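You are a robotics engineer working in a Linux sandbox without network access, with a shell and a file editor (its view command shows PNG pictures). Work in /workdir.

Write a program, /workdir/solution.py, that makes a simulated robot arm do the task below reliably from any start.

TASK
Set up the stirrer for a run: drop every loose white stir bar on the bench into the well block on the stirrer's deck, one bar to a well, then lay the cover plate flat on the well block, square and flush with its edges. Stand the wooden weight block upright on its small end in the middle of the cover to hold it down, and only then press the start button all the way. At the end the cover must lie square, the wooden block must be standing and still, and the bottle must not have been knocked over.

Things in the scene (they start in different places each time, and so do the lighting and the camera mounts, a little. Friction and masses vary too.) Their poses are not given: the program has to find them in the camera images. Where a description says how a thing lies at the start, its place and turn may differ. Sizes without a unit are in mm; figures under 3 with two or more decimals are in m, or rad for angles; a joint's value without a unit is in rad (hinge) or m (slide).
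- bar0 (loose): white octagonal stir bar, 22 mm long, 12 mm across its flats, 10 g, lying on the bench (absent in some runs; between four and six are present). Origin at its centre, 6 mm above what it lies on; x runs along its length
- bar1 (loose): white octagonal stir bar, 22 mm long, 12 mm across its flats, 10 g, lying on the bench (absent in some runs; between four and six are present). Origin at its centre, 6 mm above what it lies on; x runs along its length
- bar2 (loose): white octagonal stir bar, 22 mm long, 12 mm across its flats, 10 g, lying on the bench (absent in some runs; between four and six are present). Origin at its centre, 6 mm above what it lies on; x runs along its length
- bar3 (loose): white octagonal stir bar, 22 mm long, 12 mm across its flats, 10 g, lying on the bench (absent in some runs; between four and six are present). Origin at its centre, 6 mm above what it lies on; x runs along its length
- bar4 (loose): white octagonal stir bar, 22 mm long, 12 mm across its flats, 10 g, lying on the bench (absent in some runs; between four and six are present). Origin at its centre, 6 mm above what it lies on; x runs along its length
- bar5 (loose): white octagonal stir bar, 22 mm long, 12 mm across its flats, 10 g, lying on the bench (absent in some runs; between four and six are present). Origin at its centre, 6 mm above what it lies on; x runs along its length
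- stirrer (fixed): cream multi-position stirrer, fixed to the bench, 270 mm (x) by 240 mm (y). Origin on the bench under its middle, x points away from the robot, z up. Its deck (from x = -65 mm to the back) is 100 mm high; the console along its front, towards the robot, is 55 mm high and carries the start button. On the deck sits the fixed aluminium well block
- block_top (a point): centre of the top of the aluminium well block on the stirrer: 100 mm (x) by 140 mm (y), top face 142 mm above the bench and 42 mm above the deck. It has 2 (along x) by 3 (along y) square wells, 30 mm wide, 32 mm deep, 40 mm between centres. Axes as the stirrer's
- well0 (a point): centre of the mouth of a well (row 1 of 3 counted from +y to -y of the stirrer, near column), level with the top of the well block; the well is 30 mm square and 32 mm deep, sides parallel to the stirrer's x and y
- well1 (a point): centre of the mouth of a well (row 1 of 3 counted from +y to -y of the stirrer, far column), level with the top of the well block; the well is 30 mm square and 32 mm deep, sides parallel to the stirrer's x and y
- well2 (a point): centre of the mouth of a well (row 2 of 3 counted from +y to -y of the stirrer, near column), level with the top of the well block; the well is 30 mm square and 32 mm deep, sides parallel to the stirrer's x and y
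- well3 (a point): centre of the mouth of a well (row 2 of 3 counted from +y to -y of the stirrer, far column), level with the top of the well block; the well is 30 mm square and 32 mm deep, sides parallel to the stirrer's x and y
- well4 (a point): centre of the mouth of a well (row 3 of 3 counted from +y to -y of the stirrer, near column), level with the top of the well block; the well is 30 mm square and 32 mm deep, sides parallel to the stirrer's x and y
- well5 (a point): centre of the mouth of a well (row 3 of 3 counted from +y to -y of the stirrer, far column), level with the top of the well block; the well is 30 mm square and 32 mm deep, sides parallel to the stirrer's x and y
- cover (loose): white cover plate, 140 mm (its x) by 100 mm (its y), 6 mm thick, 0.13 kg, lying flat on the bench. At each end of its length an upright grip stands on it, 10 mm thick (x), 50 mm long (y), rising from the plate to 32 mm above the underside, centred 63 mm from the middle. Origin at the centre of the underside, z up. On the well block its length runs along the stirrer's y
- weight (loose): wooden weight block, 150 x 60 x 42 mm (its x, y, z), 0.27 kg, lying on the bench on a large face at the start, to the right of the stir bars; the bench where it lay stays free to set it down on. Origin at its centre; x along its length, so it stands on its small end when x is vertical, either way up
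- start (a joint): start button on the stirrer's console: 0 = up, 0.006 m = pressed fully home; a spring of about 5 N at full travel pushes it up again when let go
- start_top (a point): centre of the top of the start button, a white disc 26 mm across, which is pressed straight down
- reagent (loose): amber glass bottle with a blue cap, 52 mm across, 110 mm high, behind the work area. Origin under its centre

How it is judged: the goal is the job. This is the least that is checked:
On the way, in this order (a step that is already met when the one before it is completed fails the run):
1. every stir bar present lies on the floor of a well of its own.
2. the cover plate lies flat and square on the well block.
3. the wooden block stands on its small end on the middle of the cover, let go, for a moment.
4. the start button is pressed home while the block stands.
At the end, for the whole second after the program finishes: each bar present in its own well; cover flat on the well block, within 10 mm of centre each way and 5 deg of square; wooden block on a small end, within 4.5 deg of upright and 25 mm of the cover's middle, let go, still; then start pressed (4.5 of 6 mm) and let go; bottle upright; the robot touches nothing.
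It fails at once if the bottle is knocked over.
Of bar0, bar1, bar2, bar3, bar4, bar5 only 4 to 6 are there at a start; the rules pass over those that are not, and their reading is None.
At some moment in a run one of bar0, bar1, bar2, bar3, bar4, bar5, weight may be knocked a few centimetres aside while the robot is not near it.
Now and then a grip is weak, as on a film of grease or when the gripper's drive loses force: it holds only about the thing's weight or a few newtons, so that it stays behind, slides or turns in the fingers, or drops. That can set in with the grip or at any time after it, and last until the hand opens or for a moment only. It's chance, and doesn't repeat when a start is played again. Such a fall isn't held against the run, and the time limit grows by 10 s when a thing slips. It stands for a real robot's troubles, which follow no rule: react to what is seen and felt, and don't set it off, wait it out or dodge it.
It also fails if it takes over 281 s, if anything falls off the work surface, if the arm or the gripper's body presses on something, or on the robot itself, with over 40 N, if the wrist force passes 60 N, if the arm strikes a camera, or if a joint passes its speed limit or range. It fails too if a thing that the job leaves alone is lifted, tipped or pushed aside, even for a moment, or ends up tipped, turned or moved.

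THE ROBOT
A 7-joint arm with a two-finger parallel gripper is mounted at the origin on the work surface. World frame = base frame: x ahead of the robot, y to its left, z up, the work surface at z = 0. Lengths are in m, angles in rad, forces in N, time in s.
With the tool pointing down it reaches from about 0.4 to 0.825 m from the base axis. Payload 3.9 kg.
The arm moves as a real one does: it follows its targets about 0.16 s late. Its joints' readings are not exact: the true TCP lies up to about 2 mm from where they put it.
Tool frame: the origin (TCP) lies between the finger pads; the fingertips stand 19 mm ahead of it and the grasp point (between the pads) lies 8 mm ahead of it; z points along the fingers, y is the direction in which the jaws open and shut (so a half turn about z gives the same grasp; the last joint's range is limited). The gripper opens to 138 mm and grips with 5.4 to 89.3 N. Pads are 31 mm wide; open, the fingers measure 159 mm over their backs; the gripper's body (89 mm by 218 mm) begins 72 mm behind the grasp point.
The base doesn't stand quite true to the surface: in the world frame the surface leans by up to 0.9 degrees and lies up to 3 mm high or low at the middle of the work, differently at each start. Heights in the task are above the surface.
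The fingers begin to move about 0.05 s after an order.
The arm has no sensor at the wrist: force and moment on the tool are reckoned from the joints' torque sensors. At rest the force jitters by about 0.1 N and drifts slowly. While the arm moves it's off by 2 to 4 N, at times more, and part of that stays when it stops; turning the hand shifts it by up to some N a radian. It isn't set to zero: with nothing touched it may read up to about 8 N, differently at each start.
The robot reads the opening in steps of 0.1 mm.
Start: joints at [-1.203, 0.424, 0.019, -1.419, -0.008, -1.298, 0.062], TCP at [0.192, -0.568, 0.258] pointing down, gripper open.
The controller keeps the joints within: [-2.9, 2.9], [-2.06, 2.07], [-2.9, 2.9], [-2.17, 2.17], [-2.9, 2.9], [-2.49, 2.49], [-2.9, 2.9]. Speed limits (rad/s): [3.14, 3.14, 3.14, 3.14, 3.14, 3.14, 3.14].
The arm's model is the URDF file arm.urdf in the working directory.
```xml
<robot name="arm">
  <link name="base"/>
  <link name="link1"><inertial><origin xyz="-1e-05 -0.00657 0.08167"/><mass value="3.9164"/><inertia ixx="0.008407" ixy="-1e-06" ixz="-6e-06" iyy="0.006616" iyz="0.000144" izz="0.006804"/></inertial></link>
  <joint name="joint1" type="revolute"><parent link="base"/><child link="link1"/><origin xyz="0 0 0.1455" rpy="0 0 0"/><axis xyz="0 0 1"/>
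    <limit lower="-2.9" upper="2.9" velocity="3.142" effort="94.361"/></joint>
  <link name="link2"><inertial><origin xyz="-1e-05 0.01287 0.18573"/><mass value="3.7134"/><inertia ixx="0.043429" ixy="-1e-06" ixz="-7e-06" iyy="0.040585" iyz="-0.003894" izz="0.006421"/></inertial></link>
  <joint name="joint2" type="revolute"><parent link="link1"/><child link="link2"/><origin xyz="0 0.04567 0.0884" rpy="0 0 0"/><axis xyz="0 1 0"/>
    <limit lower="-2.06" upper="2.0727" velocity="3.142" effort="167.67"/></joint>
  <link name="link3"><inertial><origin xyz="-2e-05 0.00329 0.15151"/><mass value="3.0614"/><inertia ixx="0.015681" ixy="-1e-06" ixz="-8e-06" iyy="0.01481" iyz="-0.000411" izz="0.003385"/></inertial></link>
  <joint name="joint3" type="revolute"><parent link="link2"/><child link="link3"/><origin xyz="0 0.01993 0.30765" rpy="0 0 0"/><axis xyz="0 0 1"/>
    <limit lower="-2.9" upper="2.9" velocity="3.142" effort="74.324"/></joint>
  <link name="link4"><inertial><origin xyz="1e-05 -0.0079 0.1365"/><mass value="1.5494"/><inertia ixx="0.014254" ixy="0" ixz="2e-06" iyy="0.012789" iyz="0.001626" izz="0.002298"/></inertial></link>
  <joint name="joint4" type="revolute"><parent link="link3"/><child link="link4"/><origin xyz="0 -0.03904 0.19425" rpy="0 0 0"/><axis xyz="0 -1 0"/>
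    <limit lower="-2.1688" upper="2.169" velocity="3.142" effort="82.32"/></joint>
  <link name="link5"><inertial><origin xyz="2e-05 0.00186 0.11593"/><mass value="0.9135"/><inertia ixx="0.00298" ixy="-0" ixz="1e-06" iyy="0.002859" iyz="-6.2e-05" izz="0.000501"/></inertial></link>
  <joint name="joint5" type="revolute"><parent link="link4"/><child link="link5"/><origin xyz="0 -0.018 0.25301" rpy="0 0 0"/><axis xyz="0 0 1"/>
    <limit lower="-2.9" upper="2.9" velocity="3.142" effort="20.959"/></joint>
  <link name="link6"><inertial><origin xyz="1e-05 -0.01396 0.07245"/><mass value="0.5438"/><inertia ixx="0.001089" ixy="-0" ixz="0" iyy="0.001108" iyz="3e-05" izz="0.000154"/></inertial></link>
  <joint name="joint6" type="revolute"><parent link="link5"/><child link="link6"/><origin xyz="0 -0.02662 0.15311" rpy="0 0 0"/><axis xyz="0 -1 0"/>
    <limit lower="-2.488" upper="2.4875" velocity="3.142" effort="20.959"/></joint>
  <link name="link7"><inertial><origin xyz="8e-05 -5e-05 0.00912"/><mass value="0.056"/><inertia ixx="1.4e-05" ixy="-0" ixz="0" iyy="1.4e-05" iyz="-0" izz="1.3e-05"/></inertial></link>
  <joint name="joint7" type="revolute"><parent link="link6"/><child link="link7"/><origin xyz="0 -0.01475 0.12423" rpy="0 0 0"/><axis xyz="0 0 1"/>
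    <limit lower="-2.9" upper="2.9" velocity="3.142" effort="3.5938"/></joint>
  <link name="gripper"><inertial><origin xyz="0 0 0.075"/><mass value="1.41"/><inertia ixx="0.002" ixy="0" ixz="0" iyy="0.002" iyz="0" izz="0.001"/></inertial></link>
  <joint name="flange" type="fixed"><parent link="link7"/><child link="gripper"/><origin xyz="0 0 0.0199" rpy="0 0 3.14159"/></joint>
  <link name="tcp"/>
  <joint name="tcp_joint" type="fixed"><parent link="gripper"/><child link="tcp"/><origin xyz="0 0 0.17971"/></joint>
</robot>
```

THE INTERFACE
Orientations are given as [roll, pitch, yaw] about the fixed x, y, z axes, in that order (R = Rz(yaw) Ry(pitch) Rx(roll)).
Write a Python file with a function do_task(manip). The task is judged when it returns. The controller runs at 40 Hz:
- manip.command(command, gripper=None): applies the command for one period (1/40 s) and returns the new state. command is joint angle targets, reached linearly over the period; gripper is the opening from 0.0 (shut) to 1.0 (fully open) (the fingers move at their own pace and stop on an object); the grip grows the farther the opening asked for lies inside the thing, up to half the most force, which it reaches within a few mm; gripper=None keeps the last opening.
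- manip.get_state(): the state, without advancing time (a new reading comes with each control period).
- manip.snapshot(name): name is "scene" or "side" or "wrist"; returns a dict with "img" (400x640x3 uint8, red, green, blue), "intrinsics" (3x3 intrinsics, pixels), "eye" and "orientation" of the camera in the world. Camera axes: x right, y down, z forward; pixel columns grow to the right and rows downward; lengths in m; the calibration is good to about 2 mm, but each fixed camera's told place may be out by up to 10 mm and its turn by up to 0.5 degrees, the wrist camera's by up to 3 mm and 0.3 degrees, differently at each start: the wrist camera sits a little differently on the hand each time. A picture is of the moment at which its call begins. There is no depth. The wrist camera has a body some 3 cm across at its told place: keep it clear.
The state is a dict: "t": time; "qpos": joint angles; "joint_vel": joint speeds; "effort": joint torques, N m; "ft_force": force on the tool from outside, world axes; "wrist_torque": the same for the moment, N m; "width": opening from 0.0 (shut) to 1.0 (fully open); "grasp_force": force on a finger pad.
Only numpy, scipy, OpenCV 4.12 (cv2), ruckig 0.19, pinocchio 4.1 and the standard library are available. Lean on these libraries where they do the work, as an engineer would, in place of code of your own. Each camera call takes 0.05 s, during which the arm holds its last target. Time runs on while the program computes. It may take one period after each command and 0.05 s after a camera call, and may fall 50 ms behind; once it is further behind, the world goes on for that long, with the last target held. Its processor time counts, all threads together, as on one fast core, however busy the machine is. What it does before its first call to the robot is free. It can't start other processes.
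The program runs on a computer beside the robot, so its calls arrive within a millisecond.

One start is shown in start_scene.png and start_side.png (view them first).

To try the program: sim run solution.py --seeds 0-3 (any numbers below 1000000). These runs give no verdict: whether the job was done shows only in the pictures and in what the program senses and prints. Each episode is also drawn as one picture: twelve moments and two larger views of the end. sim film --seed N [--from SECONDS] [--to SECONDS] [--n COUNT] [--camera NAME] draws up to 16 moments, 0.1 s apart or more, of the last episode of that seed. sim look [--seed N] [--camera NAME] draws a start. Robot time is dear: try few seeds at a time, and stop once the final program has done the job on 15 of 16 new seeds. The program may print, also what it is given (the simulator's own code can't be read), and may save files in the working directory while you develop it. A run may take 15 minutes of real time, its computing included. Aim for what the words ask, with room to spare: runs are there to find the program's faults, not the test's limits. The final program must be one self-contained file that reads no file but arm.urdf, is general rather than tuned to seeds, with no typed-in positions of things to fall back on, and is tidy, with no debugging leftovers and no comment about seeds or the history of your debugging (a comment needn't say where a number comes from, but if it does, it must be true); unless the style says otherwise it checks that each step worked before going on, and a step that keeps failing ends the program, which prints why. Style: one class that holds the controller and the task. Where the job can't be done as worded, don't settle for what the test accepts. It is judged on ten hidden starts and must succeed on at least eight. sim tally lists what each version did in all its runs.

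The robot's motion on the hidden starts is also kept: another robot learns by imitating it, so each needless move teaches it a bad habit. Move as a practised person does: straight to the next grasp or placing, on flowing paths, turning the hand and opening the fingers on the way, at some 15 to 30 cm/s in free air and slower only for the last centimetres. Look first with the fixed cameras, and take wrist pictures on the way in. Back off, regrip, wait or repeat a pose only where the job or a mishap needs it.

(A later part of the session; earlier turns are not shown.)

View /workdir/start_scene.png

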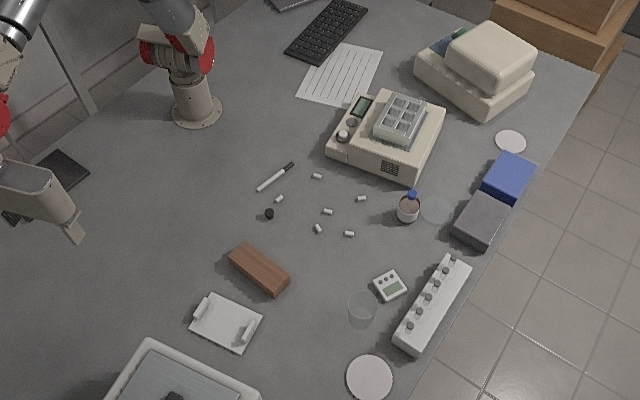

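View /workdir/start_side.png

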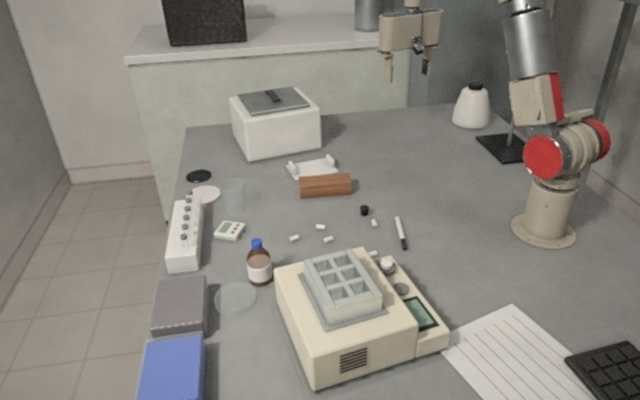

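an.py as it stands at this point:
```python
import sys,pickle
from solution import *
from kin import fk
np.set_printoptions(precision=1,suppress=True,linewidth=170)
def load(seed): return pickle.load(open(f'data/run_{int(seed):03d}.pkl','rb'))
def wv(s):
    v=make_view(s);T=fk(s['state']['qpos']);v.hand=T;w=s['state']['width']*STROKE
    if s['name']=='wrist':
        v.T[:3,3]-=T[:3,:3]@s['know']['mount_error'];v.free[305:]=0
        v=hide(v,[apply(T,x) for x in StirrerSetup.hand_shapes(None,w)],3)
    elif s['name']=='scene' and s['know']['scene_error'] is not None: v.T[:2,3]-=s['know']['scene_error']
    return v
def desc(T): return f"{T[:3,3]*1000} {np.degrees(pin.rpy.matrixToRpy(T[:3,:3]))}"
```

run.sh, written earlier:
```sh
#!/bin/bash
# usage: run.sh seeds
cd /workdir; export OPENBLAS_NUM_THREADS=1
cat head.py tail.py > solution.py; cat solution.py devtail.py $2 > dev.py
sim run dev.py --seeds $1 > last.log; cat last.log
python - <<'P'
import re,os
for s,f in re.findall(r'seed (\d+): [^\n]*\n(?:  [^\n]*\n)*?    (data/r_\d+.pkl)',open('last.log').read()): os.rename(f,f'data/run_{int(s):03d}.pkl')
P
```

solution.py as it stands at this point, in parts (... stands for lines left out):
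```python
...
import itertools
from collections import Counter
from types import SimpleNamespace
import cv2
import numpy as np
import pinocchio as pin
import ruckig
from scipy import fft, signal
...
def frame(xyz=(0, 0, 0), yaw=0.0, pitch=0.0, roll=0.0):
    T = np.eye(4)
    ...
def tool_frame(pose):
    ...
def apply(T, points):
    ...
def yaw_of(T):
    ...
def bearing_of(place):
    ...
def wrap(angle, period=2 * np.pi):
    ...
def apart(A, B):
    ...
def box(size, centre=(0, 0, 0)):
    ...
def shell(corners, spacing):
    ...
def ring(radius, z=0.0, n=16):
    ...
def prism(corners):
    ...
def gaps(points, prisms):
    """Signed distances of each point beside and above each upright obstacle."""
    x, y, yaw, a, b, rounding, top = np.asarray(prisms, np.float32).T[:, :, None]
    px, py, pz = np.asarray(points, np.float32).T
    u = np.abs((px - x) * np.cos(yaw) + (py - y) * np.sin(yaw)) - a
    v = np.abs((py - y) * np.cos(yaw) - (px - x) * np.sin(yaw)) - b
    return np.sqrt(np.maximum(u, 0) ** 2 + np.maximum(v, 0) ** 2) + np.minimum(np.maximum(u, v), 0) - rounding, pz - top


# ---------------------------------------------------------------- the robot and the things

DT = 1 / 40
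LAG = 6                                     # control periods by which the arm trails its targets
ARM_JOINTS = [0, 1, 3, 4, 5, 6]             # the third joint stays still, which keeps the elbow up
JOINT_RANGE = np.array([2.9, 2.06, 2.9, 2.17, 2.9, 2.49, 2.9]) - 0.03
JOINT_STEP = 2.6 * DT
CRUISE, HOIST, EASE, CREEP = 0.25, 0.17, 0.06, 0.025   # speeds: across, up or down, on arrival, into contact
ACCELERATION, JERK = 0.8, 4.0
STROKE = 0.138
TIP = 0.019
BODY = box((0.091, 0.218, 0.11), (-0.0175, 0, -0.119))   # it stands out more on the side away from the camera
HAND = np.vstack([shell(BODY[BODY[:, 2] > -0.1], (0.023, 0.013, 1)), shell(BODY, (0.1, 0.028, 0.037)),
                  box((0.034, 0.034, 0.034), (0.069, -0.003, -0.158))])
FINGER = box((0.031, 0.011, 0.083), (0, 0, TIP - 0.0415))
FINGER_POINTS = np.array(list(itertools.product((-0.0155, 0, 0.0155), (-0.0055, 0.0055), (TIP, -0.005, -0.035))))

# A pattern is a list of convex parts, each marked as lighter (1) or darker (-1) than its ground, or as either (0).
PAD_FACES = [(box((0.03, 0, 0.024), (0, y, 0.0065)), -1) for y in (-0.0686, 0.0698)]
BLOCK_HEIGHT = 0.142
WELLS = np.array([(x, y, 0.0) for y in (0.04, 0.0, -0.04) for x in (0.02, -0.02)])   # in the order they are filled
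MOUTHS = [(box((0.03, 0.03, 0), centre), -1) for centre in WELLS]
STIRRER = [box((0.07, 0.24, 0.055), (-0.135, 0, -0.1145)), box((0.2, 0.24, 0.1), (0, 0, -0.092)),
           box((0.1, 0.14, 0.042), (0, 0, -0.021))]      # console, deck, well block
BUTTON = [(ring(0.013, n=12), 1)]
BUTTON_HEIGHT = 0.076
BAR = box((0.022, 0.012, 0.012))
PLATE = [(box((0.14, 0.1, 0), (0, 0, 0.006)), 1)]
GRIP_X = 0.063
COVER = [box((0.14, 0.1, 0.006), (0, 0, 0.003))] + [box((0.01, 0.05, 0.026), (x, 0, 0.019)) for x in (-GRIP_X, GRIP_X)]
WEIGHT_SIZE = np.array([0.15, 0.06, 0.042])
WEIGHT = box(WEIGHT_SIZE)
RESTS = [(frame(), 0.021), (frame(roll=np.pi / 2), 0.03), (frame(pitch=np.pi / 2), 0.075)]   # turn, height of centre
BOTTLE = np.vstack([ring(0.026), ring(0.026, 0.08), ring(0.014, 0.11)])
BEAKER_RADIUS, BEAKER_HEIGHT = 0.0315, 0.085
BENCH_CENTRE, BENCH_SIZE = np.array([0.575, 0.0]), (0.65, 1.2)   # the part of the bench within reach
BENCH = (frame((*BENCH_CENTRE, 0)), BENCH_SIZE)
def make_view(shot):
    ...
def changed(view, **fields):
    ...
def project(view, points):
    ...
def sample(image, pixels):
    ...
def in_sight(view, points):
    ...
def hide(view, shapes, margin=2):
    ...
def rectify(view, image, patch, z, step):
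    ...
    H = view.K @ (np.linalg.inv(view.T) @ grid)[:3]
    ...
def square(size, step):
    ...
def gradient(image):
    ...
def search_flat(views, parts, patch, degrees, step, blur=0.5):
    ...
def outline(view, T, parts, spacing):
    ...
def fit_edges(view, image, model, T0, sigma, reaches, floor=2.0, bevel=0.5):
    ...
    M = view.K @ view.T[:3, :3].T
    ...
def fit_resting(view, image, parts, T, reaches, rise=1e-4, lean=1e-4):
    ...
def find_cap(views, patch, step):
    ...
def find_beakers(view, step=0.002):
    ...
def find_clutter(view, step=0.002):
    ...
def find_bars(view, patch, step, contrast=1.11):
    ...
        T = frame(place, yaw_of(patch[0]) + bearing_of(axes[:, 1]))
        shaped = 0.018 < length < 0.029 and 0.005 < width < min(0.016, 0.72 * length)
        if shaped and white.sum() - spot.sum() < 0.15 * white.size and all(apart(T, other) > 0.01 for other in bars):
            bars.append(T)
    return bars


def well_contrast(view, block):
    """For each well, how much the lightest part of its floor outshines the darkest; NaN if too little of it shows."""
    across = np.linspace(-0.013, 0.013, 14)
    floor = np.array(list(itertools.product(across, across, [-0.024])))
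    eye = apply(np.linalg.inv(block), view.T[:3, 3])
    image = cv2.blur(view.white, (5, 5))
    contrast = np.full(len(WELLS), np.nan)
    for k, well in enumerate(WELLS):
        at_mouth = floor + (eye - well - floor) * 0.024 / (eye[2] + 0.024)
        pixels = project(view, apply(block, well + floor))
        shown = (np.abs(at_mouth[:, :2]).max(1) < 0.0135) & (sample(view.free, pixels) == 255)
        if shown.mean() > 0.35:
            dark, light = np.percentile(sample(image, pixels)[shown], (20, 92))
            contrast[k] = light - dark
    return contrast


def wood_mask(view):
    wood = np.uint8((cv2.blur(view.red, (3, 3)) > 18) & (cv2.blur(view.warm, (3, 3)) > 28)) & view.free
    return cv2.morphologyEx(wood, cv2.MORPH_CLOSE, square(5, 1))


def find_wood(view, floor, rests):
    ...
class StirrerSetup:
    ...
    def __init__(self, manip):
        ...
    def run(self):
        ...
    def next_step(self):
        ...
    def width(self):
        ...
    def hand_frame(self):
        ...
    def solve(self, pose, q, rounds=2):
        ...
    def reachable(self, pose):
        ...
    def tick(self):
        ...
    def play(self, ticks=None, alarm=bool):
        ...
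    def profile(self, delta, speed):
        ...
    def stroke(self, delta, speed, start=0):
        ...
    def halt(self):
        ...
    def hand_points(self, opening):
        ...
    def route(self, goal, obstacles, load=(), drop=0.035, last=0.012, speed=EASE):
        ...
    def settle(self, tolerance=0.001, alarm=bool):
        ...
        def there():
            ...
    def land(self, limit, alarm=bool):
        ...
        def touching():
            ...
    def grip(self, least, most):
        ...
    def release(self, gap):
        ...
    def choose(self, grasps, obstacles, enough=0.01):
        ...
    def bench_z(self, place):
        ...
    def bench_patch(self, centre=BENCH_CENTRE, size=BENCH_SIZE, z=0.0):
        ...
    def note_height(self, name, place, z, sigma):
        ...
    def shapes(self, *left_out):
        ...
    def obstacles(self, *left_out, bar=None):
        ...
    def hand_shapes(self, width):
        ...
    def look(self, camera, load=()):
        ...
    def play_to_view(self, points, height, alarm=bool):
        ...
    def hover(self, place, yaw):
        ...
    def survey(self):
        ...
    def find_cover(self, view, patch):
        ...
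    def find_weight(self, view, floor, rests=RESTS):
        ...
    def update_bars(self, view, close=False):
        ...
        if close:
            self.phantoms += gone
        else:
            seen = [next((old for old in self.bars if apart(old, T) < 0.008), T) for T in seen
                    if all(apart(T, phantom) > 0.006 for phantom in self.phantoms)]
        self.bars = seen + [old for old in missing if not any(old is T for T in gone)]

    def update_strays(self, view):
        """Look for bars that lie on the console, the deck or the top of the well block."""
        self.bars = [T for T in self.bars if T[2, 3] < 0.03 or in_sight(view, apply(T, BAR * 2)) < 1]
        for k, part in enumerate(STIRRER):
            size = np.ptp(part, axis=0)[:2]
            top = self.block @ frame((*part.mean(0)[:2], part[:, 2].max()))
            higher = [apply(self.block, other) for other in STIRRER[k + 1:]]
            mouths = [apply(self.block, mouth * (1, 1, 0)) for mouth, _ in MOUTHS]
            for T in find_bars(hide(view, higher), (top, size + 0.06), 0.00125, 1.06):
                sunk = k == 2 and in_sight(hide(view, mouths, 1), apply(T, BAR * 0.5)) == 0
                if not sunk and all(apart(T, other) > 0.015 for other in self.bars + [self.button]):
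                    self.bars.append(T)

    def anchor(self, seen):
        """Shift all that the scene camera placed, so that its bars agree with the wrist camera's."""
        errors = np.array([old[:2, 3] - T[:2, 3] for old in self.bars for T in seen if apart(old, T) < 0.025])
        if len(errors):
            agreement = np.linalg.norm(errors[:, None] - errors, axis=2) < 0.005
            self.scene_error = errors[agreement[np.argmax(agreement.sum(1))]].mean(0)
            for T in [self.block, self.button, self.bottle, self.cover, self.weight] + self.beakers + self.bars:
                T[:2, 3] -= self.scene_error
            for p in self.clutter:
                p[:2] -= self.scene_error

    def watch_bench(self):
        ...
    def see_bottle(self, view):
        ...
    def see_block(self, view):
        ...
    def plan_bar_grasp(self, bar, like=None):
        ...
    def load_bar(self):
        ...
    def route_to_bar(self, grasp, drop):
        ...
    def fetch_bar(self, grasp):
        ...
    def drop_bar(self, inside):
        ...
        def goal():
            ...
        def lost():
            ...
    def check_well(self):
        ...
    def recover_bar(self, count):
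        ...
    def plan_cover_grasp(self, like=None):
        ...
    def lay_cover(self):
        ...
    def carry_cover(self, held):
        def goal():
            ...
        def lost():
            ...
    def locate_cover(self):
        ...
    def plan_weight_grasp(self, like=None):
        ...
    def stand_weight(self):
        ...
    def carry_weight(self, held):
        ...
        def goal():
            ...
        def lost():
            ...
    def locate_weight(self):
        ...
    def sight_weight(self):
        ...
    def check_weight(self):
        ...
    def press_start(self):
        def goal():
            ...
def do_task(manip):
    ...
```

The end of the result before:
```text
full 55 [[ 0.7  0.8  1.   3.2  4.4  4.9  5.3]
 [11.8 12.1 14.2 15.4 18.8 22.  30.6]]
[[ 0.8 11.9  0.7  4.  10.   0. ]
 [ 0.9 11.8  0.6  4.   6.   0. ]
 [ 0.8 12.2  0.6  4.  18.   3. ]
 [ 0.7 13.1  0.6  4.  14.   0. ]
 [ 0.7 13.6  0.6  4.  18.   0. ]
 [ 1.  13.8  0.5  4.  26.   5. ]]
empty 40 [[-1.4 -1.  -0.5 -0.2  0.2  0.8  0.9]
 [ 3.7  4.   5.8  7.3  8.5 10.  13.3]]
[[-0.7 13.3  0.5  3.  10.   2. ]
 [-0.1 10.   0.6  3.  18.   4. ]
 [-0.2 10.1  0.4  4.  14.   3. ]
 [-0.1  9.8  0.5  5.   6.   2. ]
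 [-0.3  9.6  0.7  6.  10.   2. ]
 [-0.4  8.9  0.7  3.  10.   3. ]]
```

```bash
cd /workdir; export OPENBLAS_NUM_THREADS=1; cat > b10.py <<'E'
from an import *
for sd in sys.argv[1:]:
    r=load(sd);C=r['cmd'];K=r['shots'][-1]['know'];t=np.array([c[2]['t'] for c in C]);P=np.array([c[3][:3] for c in C])
    v=np.linalg.norm(np.diff(P,axis=0),axis=1)*40
    who=lambda tt:min(r['shots'],key=lambda s:abs(s['state']['t']-tt))['who']
    print(sd,'stalls',[(round(t[i],1),round(t[i+1]-t[i]-.025,2),round(v[i],2),who(t[i])) for i in np.flatnonzero(np.diff(t)>.085)])
    z0=K['button'][2,3]+TIP
    print('   press',[(round((z0-fk(c[2]['qpos'])[2,3])*1000,1),round(c[2]['ft_force'][2]),round(c[2]['grasp_force'],1)) for c in C[-120:] if z0-fk(c[2]['qpos'])[2,3]>-.004][::2])
E
python b10.py 3 4 5 6 | sed 's/np.float64//g'
```

```text
3 stalls [((7.3), (0.11), (0.02), 'watch_bench'), ((14.1), (0.1), (0.02), 'watch_bench'), ((25.3), (0.12), (0.38), 'drop_bar'), ((46.7), (0.12), (0.07), 'carry_cover'), ((52.9), (0.12), (0.43), 'carry_weight')]
   press [((-3.9), -1, 0.0), ((-2.6), -1, 0.0), ((-1.3), 0, 0.0), ((-0.1), -1, 0.8), ((0.8), 1, 0.9), ((1.8), 2, 1.2), ((2.8), 3, 1.5), ((3.8), 4, 1.8), ((4.9), 4, 2.1), ((5.9), 3, 2.4), ((6.1), 11, 6.0), ((6.2), 17, 9.5), ((6.2), 17, 9.1), ((6.2), 18, 9.8), ((6.2), 17, 9.2), ((6.2), 17, 9.2), ((6.2), 17, 9.4), ((6.2), 15, 8.6), ((5.9), 3, 2.4), ((4.6), 0, 2.0), ((1.4), 1, 1.0), ((-3.2), -2, 0.0)]
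4 stalls [((54.2), (0.16), (0.34), 'press_start')]
   press [((-3.5), -1, 0.0), ((-2.3), 1, 0.9), ((-1.2), 2, 1.3), ((0.0), 2, 1.6), ((1.1), 4, 1.9), ((2.2), 2, 2.2), ((3.0), 10, 6.6), ((3.1), 14, 7.1), ((3.1), 17, 9.0), ((3.2), 18, 9.2), ((3.1), 18, 9.0), ((3.2), 18, 9.3), ((3.1), 17, 8.8), ((3.1), 15, 7.9), ((3.1), 14, 7.1), ((2.7), 2, 2.3), ((0.8), -1, 1.7), ((-3.1), 0, 0.6)]
5 stalls [((18.9), (0.12), (0.46), 'drop_bar'), ((26.6), (0.12), (0.02), 'watch_bench'), ((31.9), (0.1), (0.38), 'drop_bar'), ((41.3), (0.14), (0.07), 'carry_cover'), ((51.9), (0.11), (0.34), 'press_start')]
   press [((-4.0), -2, 0.0), ((-2.6), -2, 0.0), ((-1.3), -1, 0.0), ((-0.2), 0, 0.7), ((0.7), 2, 1.0), ((1.8), 2, 1.3), ((2.8), 2, 1.6), ((3.8), 3, 1.9), ((4.8), 3, 2.2), ((5.8), 8, 5.7), ((5.9), 13, 7.3), ((5.9), 17, 9.1), ((5.9), 15, 7.6), ((5.9), 15, 7.3), ((5.9), 16, 7.9), ((5.9), 16, 7.5), ((5.9), 16, 7.6), ((5.8), 14, 6.8), ((5.4), 4, 2.3), ((3.3), 1, 1.7), ((-0.7), -2, 0.3)]
6 stalls [((14.4), (0.1), (0.02), 'watch_bench'), ((27.6), (0.12), (0.4), 'check_well'), ((32.9), (0.1), (0.02), 'watch_bench'), ((39.5), (0.12), (0.32), 'drop_bar'), ((40.7), (0.12), (0.02), 'watch_bench'), ((48.7), (0.13), (0.07), 'carry_cover'), ((60.4), (0.11), (0.34), 'press_start')]
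   press [((-3.9), 0, 0.0), ((-2.6), 1, 0.8), ((-1.6), 2, 1.1), ((-0.5), 2, 1.4), ((0.6), 2, 1.8), ((1.7), 3, 2.1), ((2.7), 4, 2.4), ((3.1), 10, 4.3), ((3.3), 18, 9.5), ((3.3), 17, 9.4), ((3.3), 18, 9.7), ((3.3), 18, 9.2), ((3.2), 17, 8.9), ((3.2), 16, 8.7), ((3.2), 15, 8.2), ((3.0), 6, 4.1), ((2.0), 1, 2.1), ((-1.2), 1, 1.1)]
```

```bash
cd /workdir; export OPENBLAS_NUM_THREADS=1; python - <<'E'
s=open('head.py').read()
a=s.index('def well_contrast');b=s.index('def wood_mask')
s=s[:a]+'''def well_scores(view, block):
    """For each well, how much its floor shows a bar's sharp edges and warmer tint; NaN if too little of it shows."""
    across = np.linspace(-0.0135, 0.0135, 24)
    floor = np.array(list(itertools.product(across, across, [-0.024])))
    eye = apply(np.linalg.inv(block), view.T[:3, 3])
    warm = cv2.blur(view.warm, (7, 7))
    edges = np.float32(np.abs(gradient(cv2.GaussianBlur(np.log(view.grey + 10), (0, 0), 1.2))))
    rims = project(view, apply(block, list(itertools.product((-0.042, 0, 0.042), np.linspace(-0.06, 0.06, 13), [0]))))
    metal = sample(warm, rims)[sample(view.free, rims) == 255]
    scores = np.full(len(WELLS), np.nan)
    for k, well in enumerate(WELLS):
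        at_mouth = floor + (eye - well - floor) * 0.024 / (eye[2] + 0.024)
        pixels = project(view, apply(block, well + floor))
        shown = (np.abs(at_mouth[:, :2]).max(1) < 0.013) & (sample(view.free, pixels) == 255)
        if shown.mean() > 0.35 and len(metal):
            tint = np.percentile(sample(warm, pixels)[shown], 88) - np.median(metal)
            scores[k] = 100 * np.percentile(sample(edges, pixels)[shown], 92) + 2 * tint
    return scores


'''+s[b:]
s=s.replace("ACCELERATION, JERK = 0.8, 4.0","ACCELERATION, JERK = 0.65, 3.2")
s=s.replace("BUTTON = [","FULL_WELL = 12.5                            # score above which a well is seen to hold a bar\nBUTTON = [")
open('head.py','w').write(s)
s=open('tail.py').read()
a=s.index("    def update_strays");b=s.index("    def anchor")
s=s[:a]+'''    def update_strays(self, view):
        """Look for bars that lie on the console, the deck or the rims of the well block."""
        self.bars = [T for T in self.bars if T[2, 3] < 0.03 or in_sight(view, apply(T, BAR * 2)) < 1]
        for k, part in enumerate(STIRRER):
            top = self.block @ frame((*part.mean(0)[:2], part[:, 2].max()))
            clear = hide(view, [apply(self.block, higher) for higher in STIRRER[k + 1:]])
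            for T in find_bars(clear, (top, np.ptp(part, axis=0)[:2] + 0.05), 0.00125, 1.06):
                in_well = np.abs(apply(np.linalg.inv(self.block), T[:3, 3]) - WELLS)[:, :2].max(1).min() < 0.015
                if not in_well and all(apart(T, other) > 0.018 for other in self.bars + [self.button]):
                    self.bars.append(T)

'''+s[b:]
open('tail.py','w').write(s)
E
cat head.py tail.py > solution.py; cat > b11.py <<'E'
from an import *
import time
class M:
    def __init__(s,d): s.d=d
    def get_state(s): return s.d[0]['state']
    def snapshot(s,n): return next(x for x in s.d if x['name']==n)
tm={}
def T(n,f):
    t=time.perf_counter();o=f();tm.setdefault(n,[]).append(time.perf_counter()-t);return o
for sd in sys.argv[1:]:
    r=load(sd);j=StirrerSetup(M(r['shots']));T('survey',j.survey);j.block=r['shots'][-1]['know']['block'];j.button=r['shots'][-1]['know']['button']
    for i,s in enumerate(r['shots']):
        if s['name']=='wrist' and s['who'] in('check_well','drop_bar','fetch_bar'):
            T('make',lambda:make_view(s));v=T('wv',lambda:wv(s));j.bars=[];T('strays',lambda:j.update_strays(v))
            if j.bars: print(sd,i,s['who'],[apply(np.linalg.inv(j.block),b[:3,3])*1000 for b in j.bars])
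            T('bars',lambda:j.update_bars(v,True));T('scores',lambda:well_scores(v,j.block));T('fit',lambda:fit_resting(v,v.grey,MOUTHS,j.block,(5,4,2,2)))
            T('search',lambda:search_flat([v], MOUTHS, (j.block, (0.19, 0.19)), (-2.5, 0, 2.5), 0.002))
            for b in j.bars[:1]: g=T('plan',lambda:j.plan_bar_grasp(b));j.path=j.path[:1];T('route',lambda:j.route(g.pose,j.obstacles()))
        if s['name']=='scene': v=wv(s);T('scene bars',lambda:j.update_bars(v));T('weight',lambda:j.find_weight(v,0,RESTS[:1]))
print({k:(round(np.median(v)*1000,1),round(np.max(v)*1000)) for k,v in tm.items()})
E
python b11.py 3 4 5 6 | sed 's/np.float64//g'
```

```text
3 10 check_well [array([39.7, 59.2,  6. ])]
5 4 drop_bar [array([-38.9,  56.5,   6. ])]
5 8 drop_bar [array([-131.9,   -4.5,  -81. ])]
{'survey': ((178.6), 380), 'scene bars': ((29.1), 38), 'weight': ((9.7), 17), 'make': ((3.0), 4), 'wv': ((3.1), 4), 'strays': ((8.7), 16), 'bars': ((8.5), 13), 'scores': ((5.5), 9), 'fit': ((6.9), 13), 'search': ((2.6), 5), 'plan': ((6.8), 16), 'route': ((3.7), 5)}
```

```bash
cd /workdir && cat head.py
```

```bash
cd /workdir && sed -n 1,420p tail.py
```

```bash
cd /workdir && sed -n '421,$p' tail.py; cat run.sh devtail.py; wc head.py tail.py
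```

```text
"""Set up the stirrer: bars into the wells, cover on the block, weight on the cover, press start.

A hand pose is (x, y, z, yaw, tilt), tilt being the turn about the jaw axis away from straight down.
Things are 4x4 frames; the stirrer's parts are given in the frame of the well block's top.
"""
import itertools
from collections import Counter
from types import SimpleNamespace

import cv2
import numpy as np
import pinocchio as pin
import ruckig
from scipy import fft, signal

cv2.setNumThreads(1)


# ---------------------------------------------------------------- geometry

def frame(xyz=(0, 0, 0), yaw=0.0, pitch=0.0, roll=0.0):
    T = np.eye(4)
    T[:3, :3] = pin.rpy.rpyToMatrix(float(roll), float(pitch), float(yaw))
    T[:3, 3] = xyz
    return T


def tool_frame(pose):
    return frame(pose[:3], pose[3], pose[4], np.pi)


def apply(T, points):
    return np.asarray(points) @ T[:3, :3].T + T[:3, 3]


def yaw_of(T):
    return np.arctan2(T[1, 0], T[0, 0])


def bearing_of(place):
    return np.arctan2(place[1], place[0])


def wrap(angle, period=2 * np.pi):
    return (angle + period / 2) % period - period / 2


def apart(A, B):
    """Level distance between two frames."""
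    return np.linalg.norm(A[:2, 3] - B[:2, 3])


def box(size, centre=(0, 0, 0)):
    """Corners of a box; a size of zero gives a flat one."""
    return np.unique(np.array(list(itertools.product((-0.5, 0.5), repeat=3))) * size + centre, axis=0)


def shell(corners, spacing):
    """Points over the surface of a box."""
    low, high = corners.min(0), corners.max(0)
    axes = [np.linspace(a, b, int(n) + 1) for a, b, n in zip(low, high, np.ceil((high - low) / spacing))]
    points = np.array(list(itertools.product(*axes)))
    return points[np.any((points == low) | (points == high), axis=1)]


def ring(radius, z=0.0, n=16):
    angle = np.arange(n) * 2 * np.pi / n
    return np.c_[radius * np.cos(angle), radius * np.sin(angle), np.full(n, z)]


def prism(corners):
    """Upright obstacle (x, y, yaw, half length, half width, rounding, top) around some points."""
    (x, y), (a, b), angle = cv2.minAreaRect(np.float32(corners[:, :2] * 1000))
    return np.array([x / 1000, y / 1000, np.radians(angle), a / 2000, b / 2000, 0, corners[:, 2].max()])


def gaps(points, prisms):
    """Signed distances of each point beside and above each upright obstacle."""
    x, y, yaw, a, b, rounding, top = np.asarray(prisms, np.float32).T[:, :, None]
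    px, py, pz = np.asarray(points, np.float32).T
    u = np.abs((px - x) * np.cos(yaw) + (py - y) * np.sin(yaw)) - a
    v = np.abs((py - y) * np.cos(yaw) - (px - x) * np.sin(yaw)) - b
    return np.sqrt(np.maximum(u, 0) ** 2 + np.maximum(v, 0) ** 2) + np.minimum(np.maximum(u, v), 0) - rounding, pz - top


# ---------------------------------------------------------------- the robot and the things

DT = 1 / 40
LAG = 6                                     # control periods by which the arm trails its targets
ARM_JOINTS = [0, 1, 3, 4, 5, 6]             # the third joint stays still, which keeps the elbow up
JOINT_RANGE = np.array([2.9, 2.06, 2.9, 2.17, 2.9, 2.49, 2.9]) - 0.03
JOINT_STEP = 2.6 * DT
CRUISE, HOIST, EASE, CREEP = 0.25, 0.17, 0.06, 0.025   # speeds: across, up or down, on arrival, into contact
ACCELERATION, JERK = 0.65, 3.2
STROKE = 0.138
TIP = 0.019
BODY = box((0.091, 0.218, 0.11), (-0.0175, 0, -0.119))   # it stands out more on the side away from the camera
HAND = np.vstack([shell(BODY[BODY[:, 2] > -0.1], (0.023, 0.013, 1)), shell(BODY, (0.1, 0.028, 0.037)),
                  box((0.034, 0.034, 0.034), (0.069, -0.003, -0.158))])
FINGER = box((0.031, 0.011, 0.083), (0, 0, TIP - 0.0415))
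FINGER_POINTS = np.array(list(itertools.product((-0.0155, 0, 0.0155), (-0.0055, 0.0055), (TIP, -0.005, -0.035))))

# A pattern is a list of convex parts, each marked as lighter (1) or darker (-1) than its ground, or as either (0).
PAD_FACES = [(box((0.03, 0, 0.024), (0, y, 0.0065)), -1) for y in (-0.0686, 0.0698)]
BLOCK_HEIGHT = 0.142
WELLS = np.array([(x, y, 0.0) for y in (0.04, 0.0, -0.04) for x in (0.02, -0.02)])   # in the order they are filled
MOUTHS = [(box((0.03, 0.03, 0), centre), -1) for centre in WELLS]
STIRRER = [box((0.07, 0.24, 0.055), (-0.135, 0, -0.1145)), box((0.2, 0.24, 0.1), (0, 0, -0.092)),
           box((0.1, 0.14, 0.042), (0, 0, -0.021))]      # console, deck, well block
FULL_WELL = 12.5                            # score above which a well is seen to hold a bar
BUTTON = [(ring(0.013, n=12), 1)]
BUTTON_HEIGHT = 0.076
BAR = box((0.022, 0.012, 0.012))
PLATE = [(box((0.14, 0.1, 0), (0, 0, 0.006)), 1)]
GRIP_X = 0.063
COVER = [box((0.14, 0.1, 0.006), (0, 0, 0.003))] + [box((0.01, 0.05, 0.026), (x, 0, 0.019)) for x in (-GRIP_X, GRIP_X)]
WEIGHT_SIZE = np.array([0.15, 0.06, 0.042])
WEIGHT = box(WEIGHT_SIZE)
RESTS = [(frame(), 0.021), (frame(roll=np.pi / 2), 0.03), (frame(pitch=np.pi / 2), 0.075)]   # turn, height of centre
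BOTTLE = np.vstack([ring(0.026), ring(0.026, 0.08), ring(0.014, 0.11)])
BEAKER_RADIUS, BEAKER_HEIGHT = 0.0315, 0.085
BENCH_CENTRE, BENCH_SIZE = np.array([0.575, 0.0]), (0.65, 1.2)   # the part of the bench within reach
BENCH = (frame((*BENCH_CENTRE, 0)), BENCH_SIZE)


# ---------------------------------------------------------------- vision

def make_view(shot):
    """A picture as maps of brightness, whiteness, warmth (red against blue) and redness, with its camera."""
    red, green, blue = (channel.astype(np.float32) for channel in cv2.split(shot["img"]))
    roll, pitch, yaw = shot["orientation"]
    return SimpleNamespace(grey=(red + green + blue) / 3, white=np.minimum(np.minimum(red, green), blue),
                           warm=(red - blue) / (red + blue + 20) * 255, red=(red - green) / (red + green + 20) * 255,
                           K=np.asarray(shot["intrinsics"]), T=frame(shot["eye"], yaw, pitch, roll),
                           free=np.full(red.shape, 255, np.uint8))


def changed(view, **fields):
    return SimpleNamespace(**{**vars(view), **fields})


def project(view, points):
    local = (np.asarray(points) - view.T[:3, 3]) @ view.T[:3, :3] @ view.K.T
    return local[..., :2] / np.maximum(local[..., 2:], 1e-3)


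def sample(image, pixels):
    pixels = np.asarray(pixels, np.float32)
    return cv2.remap(image, pixels.reshape(-1, pixels.shape[-2], 2), None, cv2.INTER_LINEAR).reshape(pixels.shape[:-1])


def in_sight(view, points):
    """Share of the points that the view shows."""
    return np.mean(sample(view.free, project(view, points)) == 255)


def hide(view, shapes, margin=2):
    """A copy of the view in which the given convex shapes are marked as not to be looked at."""
    free = view.free.copy()
    for corners in shapes:
        if np.min((corners - view.T[:3, 3]) @ view.T[:3, 2]) > 0.01:
            hull = cv2.convexHull(np.round(project(view, corners)).astype(np.int32))
            cv2.fillConvexPoly(free, hull, 0)
            cv2.polylines(free, [hull], True, 0, 2 * margin)
    return changed(view, free=free)


def rectify(view, image, patch, z, step):
    """The image redrawn on a flat patch (frame, size) raised by z, and the map from its pixels to places."""
    plane, size = patch
    n = np.round(np.asarray(size) / step).astype(int)
    grid = plane @ np.array([[step, 0, step * (1 - n[0]) / 2], [0, step, step * (1 - n[1]) / 2], [0, 0, z], [0, 0, 1]])
    H = view.K @ (np.linalg.inv(view.T) @ grid)[:3]
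    return cv2.warpPerspective(image, H, tuple(n.tolist()), flags=cv2.INTER_LINEAR | cv2.WARP_INVERSE_MAP), grid[:3]


def square(size, step):
    return np.ones((int(size / step) | 1,) * 2, np.uint8)


def gradient(image):
    return (cv2.Sobel(image, cv2.CV_32F, 1, 0) + 1j * cv2.Sobel(image, cv2.CV_32F, 0, 1)) / 8


def search_flat(views, parts, patch, degrees, step, blur=0.5):
    """Score and frame of the best match of a flat pattern on a patch, by edge direction in all the views."""
    z, sign = parts[0][0][0, 2], parts[0][1]
    spectra = []
    for view in views:
        image, grid = rectify(view, view.white, patch, z, step)
        g = gradient(cv2.GaussianBlur(np.log(image + 20), (0, 0), blur))
        spectra.append(fft.fft2(g / (np.abs(g) + 0.04) * (rectify(view, view.free, patch, z, step)[0] == 255)))
    half = int(max(np.hypot(*corners[:, :2].T).max() for corners, _ in parts) / step) + 2
    best = (-np.inf, None)
    for yaw in np.radians(degrees):
        fine = np.zeros((8 * half + 4,) * 2, np.uint8)
        for corners, _ in parts:
            pixels = 4 * (apply(frame(yaw=yaw), corners)[:, :2] / step + half) + 2
            cv2.fillConvexPoly(fine, cv2.convexHull(np.int32(pixels)), 255)
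        pattern = gradient(cv2.resize(fine, None, fx=0.25, fy=0.25, interpolation=cv2.INTER_AREA)) * sign
        pattern = fft.fft2(pattern / np.abs(pattern).sum(), image.shape).conj()
        scores = [fft.ifft2(spectrum * pattern).real.astype(np.float32) for spectrum in spectra]
        total = (scores[0] + sum(cv2.dilate(score, square(0.05, step)) for score in scores[1:])) / len(views)
        _, top, _, (u, v) = cv2.minMaxLoc(total[:-2 * half, :-2 * half])
        if top > best[0]:
            best = (top, frame(grid @ (u + half, v + half, 1) - (0, 0, z), yaw_of(patch[0]) + yaw))
    return best


def outline(view, T, parts, spacing):
    """Points along the silhouette of each convex part, their outward normals in the image, and the parts' marks."""
    points, normals, signs = [], [], []
    for corners, sign in parts:
        pixels = project(view, apply(T, corners))
        order = cv2.convexHull(np.float32(pixels), returnPoints=False).ravel()
        for i, j in zip(order, np.roll(order, -1)):
            edge = pixels[j] - pixels[i]
            length = np.hypot(*edge) + 1e-9
            n = int(np.clip(length / spacing + 0.5, 1, 30))
            along = 0.04 + 0.92 * (np.arange(n)[:, None] + 0.5) / n
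            points.append(corners[i] + along * (corners[j] - corners[i]))
            normals.append(np.tile([edge[1] / length, -edge[0] / length], (n, 1)))
            signs.append(np.full(n, sign))
    return np.vstack(points), np.vstack(normals), np.concatenate(signs)


def fit_edges(view, image, model, T0, sigma, reaches, floor=2.0, bevel=0.5):
    """Shift and turn a frame, as far as sigma allows on each axis, to lay its outline on the image's edges.

    Edges are sought within each of the reaches in turn, and may all lie in or out by about bevel (both in pixels).
    Returns the frame and the share of the visible outline that the image bears out.
    """
    T, swell = T0.copy(), 0.0
    prior = np.diag(1 / np.square([*sigma, bevel]))
    points, normals, signs = model
    M = view.K @ view.T[:3, :3].T
    sideways = normals[:, None, ::-1] * (1, -1)
    for reach in reaches:
        pixels = project(view, apply(T, points)) + swell * normals
        steps = np.arange(-reach - 1, reach + 1.1, 0.5)
        lines = pixels[:, None] + steps[:, None] * normals[:, None]
        profile = (sample(image, lines - sideways) + sample(image, lines) + sample(image, lines + sideways)) / 3
        slope = profile[:, :-2] - profile[:, 2:]
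        slope = np.where(signs[:, None] == 0, np.abs(slope), slope * signs[:, None])
        best = np.argmax((slope * np.exp(-0.3 * (steps[1:-1] / reach) ** 2))[:, 1:-1], axis=1) + 1
        before, peak, after = (slope[np.arange(len(best)), best + k] for k in (-1, 0, 1))
        shown = sample(view.free, lines).min(axis=1) == 255
        found = shown & (peak > floor) & (peak >= before) & (peak >= after)
        offset = steps[best + 1] + 0.25 * (before - after) / np.minimum(before - 2 * peak + after, -1e-6)
        edges = pixels + np.where(found, offset, 0)[:, None] * normals
        for tightness in (1.0, 0.5, 0.25):
            world = apply(T, points)
            now = project(view, world)
            depth = (world - view.T[:3, 3]) @ M[2]
            gain = (normals @ M[:2] - np.sum(normals * now, 1)[:, None] * M[2]) / depth[:, None]
            J = np.c_[gain, np.cross(world - T[:3, 3], gain), np.ones(len(points))]
            error = np.sum((edges - now) * normals, 1) - swell
            weight = found / (1 + (error / (tightness * reach)) ** 2)
            moved = np.r_[T[:3, 3] - T0[:3, 3], pin.log3(T[:3, :3] @ T0[:3, :3].T), swell]
            step = np.linalg.solve(J.T @ (weight[:, None] * J) + prior, J.T @ (weight * error) - prior @ moved)
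            T[:3, 3] += step[:3]
            T[:3, :3] = pin.exp3(step[3:6]) @ T[:3, :3]
            swell += step[6]
    return T, np.sum(found & (np.abs(error) < 1.2)) / max(shown.sum(), len(shown) / 3)


def fit_resting(view, image, parts, T, reaches, rise=1e-4, lean=1e-4):
    """Fit a thing that rests on something; rise and lean say how unsure its height and its level are."""
    model = outline(view, T, parts, min(2 + reaches[0] / 2, 6))
    return fit_edges(view, image, model, T, (0.01, 0.01, rise, lean, lean, 0.2), reaches)


def find_cap(views, patch, step):
    """Strength and place of the bottle's cap: the small blue spot on which the views agree."""
    maps = []
    for view in views:
        warm, grid = rectify(view, view.warm, patch, 0.107, step)
        blue = np.clip(-warm, -5, 60)
        blue -= cv2.morphologyEx(blue, cv2.MORPH_OPEN, square(0.05, step))
        maps.append(cv2.GaussianBlur(blue, (0, 0), 0.008 / step))
    total = maps[0] + sum(cv2.dilate(other, square(0.05, step)) for other in maps[1:])
    _, top, _, (u, v) = cv2.minMaxLoc(total)
    return top / len(views), frame(grid @ (u, v, 1) - (0, 0, 0.107))


def find_beakers(view, step=0.002):
    """The likeliest places of a glass beaker, which shows only as the faint ring of its rim."""
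    image, grid = rectify(view, view.grey, BENCH, BEAKER_HEIGHT, step)
    g = gradient(cv2.GaussianBlur(image, (0, 0), 0.6))
    direction = g ** 2 / (np.abs(g) ** 2 + 1) * (rectify(view, view.free, BENCH, BEAKER_HEIGHT, step)[0] == 255)
    direction[cv2.dilate(np.abs(g), square(0.006, step)) > 8] = 0
    n = int(BEAKER_RADIUS / step) + 4
    v, u = np.mgrid[-n:n + 1, -n:n + 1]
    band = np.exp(-(np.hypot(u, v) - BEAKER_RADIUS / step) ** 2 / 3)
    score = np.float32(signal.fftconvolve(direction, band * np.exp(-2j * np.arctan2(v, u)) / band.sum(), "same").real)
    peaks = np.argwhere((score > max(0.25, 0.8 * score.max())) & (score >= cv2.dilate(score, square(0.08, step))))
    return [frame(grid @ (u, v, 1) - (0, 0, BEAKER_HEIGHT)) for v, u in peaks]


def find_clutter(view, step=0.002):
    """Outlines of the small white or black things on the bench."""
    image, grid = rectify(view, view.white, BENCH, 0.008, step)
    ground = cv2.medianBlur(np.uint8(image), int(0.11 / step) | 1) + 1.0
    odd = ((image > 1.3 * ground) | (image < 0.5 * ground)) & (rectify(view, view.free, BENCH, 0.008, step)[0] == 255)
    odd = cv2.morphologyEx(np.uint8(odd), cv2.MORPH_CLOSE, square(0.006, step))
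    contours = cv2.findContours(odd, cv2.RETR_EXTERNAL, cv2.CHAIN_APPROX_SIMPLE)[0]
    return [np.c_[c[:, 0], np.ones(len(c))] @ grid.T for c in contours if 1e-4 < cv2.contourArea(c) * step ** 2 < 6e-3]


def find_bars(view, patch, step, contrast=1.11):
    """Frames of the bar-sized white spots on a patch."""
    image, grid = rectify(view, view.white, patch, 0.009, step)
    free = rectify(view, view.free, patch, 0.009, step)[0] == 255
    ground = cv2.medianBlur(np.uint8(image), int(0.045 / step) | 1)
    smooth = cv2.GaussianBlur(image, (0, 0), 0.003 / step)
    peaks = (smooth > contrast * ground + 4) & free & (smooth >= cv2.dilate(smooth, square(0.016, step)))
    n = int(0.027 / step)
    bars = []
    for (v, u), level in itertools.product(np.argwhere(peaks[n:-n, n:-n]) + n, (0.55, 0.3)):
        window = np.s_[v - n:v + n + 1, u - n:u + n + 1]
        white = np.uint8(image[window] > (1 - level) * ground[v, u] + level * smooth[v, u]) & free[window]
        labels = cv2.connectedComponents(white, connectivity=4)[1]
        spot = labels == labels[n, n]
        if not white[n, n] or spot.sum() < 8 or not free[window][cv2.dilate(np.uint8(spot), square(3, 1)) > 0].all():
            continue
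        pixels = np.argwhere(spot)[:, ::-1]
        spread, axes = np.linalg.eigh(np.cov(pixels.T) * step ** 2)
        width, length = np.sqrt(12 * np.abs(spread))
        place = grid @ (*(pixels.mean(0) + (u - n, v - n)), 1) - (0, 0, 0.003)
        T = frame(place, yaw_of(patch[0]) + bearing_of(axes[:, 1]))
        shaped = 0.018 < length < 0.029 and 0.005 < width < min(0.016, 0.72 * length)
        if shaped and white.sum() - spot.sum() < 0.15 * white.size and all(apart(T, other) > 0.01 for other in bars):
            bars.append(T)
    return bars


def well_scores(view, block):
    """For each well, how much its floor shows a bar's sharp edges and warmer tint; NaN if too little of it shows."""
    across = np.linspace(-0.0135, 0.0135, 24)
    floor = np.array(list(itertools.product(across, across, [-0.024])))
    eye = apply(np.linalg.inv(block), view.T[:3, 3])
    warm = cv2.blur(view.warm, (7, 7))
    edges = np.float32(np.abs(gradient(cv2.GaussianBlur(np.log(view.grey + 10), (0, 0), 1.2))))
    rims = project(view, apply(block, list(itertools.product((-0.042, 0, 0.042), np.linspace(-0.06, 0.06, 13), [0]))))
    metal = sample(warm, rims)[sample(view.free, rims) == 255]
    scores = np.full(len(WELLS), np.nan)
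    for k, well in enumerate(WELLS):
        at_mouth = floor + (eye - well - floor) * 0.024 / (eye[2] + 0.024)
        pixels = project(view, apply(block, well + floor))
        shown = (np.abs(at_mouth[:, :2]).max(1) < 0.013) & (sample(view.free, pixels) == 255)
        if shown.mean() > 0.35 and len(metal):
            tint = np.percentile(sample(warm, pixels)[shown], 88) - np.median(metal)
            scores[k] = 100 * np.percentile(sample(edges, pixels)[shown], 92) + 2 * tint
    return scores


def wood_mask(view):
    wood = np.uint8((cv2.blur(view.red, (3, 3)) > 18) & (cv2.blur(view.warm, (3, 3)) > 28)) & view.free
    return cv2.morphologyEx(wood, cv2.MORPH_CLOSE, square(5, 1))


def find_wood(view, floor, rests):
    """Overlap and frame of the wooden block that best explains a wood-coloured patch, resting at a given height."""
    contours = cv2.findContours(wood_mask(view), cv2.RETR_EXTERNAL, cv2.CHAIN_APPROX_SIMPLE)[0]
    best = (0.0, None)
    for contour in contours:
        blob = np.float32(cv2.convexHull(contour))
        m = cv2.moments(blob)
        if m["m00"] < 300:
            continue
        ray = view.T[:3, :3] @ np.linalg.solve(view.K, (m["m10"] / m["m00"], m["m01"] / m["m00"], 1))
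        for (rest, height), yaw in itertools.product(rests, np.radians(np.arange(-90, 90, 5))):
            T = frame(view.T[:3, 3] + ray * (floor + height - view.T[2, 3]) / ray[2], yaw) @ rest
            if not 0.3 < np.hypot(*T[:2, 3]) < 0.9:
                break
            hull = cv2.convexHull(np.float32(project(view, apply(T, WEIGHT))))
            common = cv2.intersectConvexConvex(hull, blob)[0]
            overlap = common / (cv2.contourArea(hull) + m["m00"] - common)
            if overlap > best[0]:
                best = (overlap, T)
    return best
```

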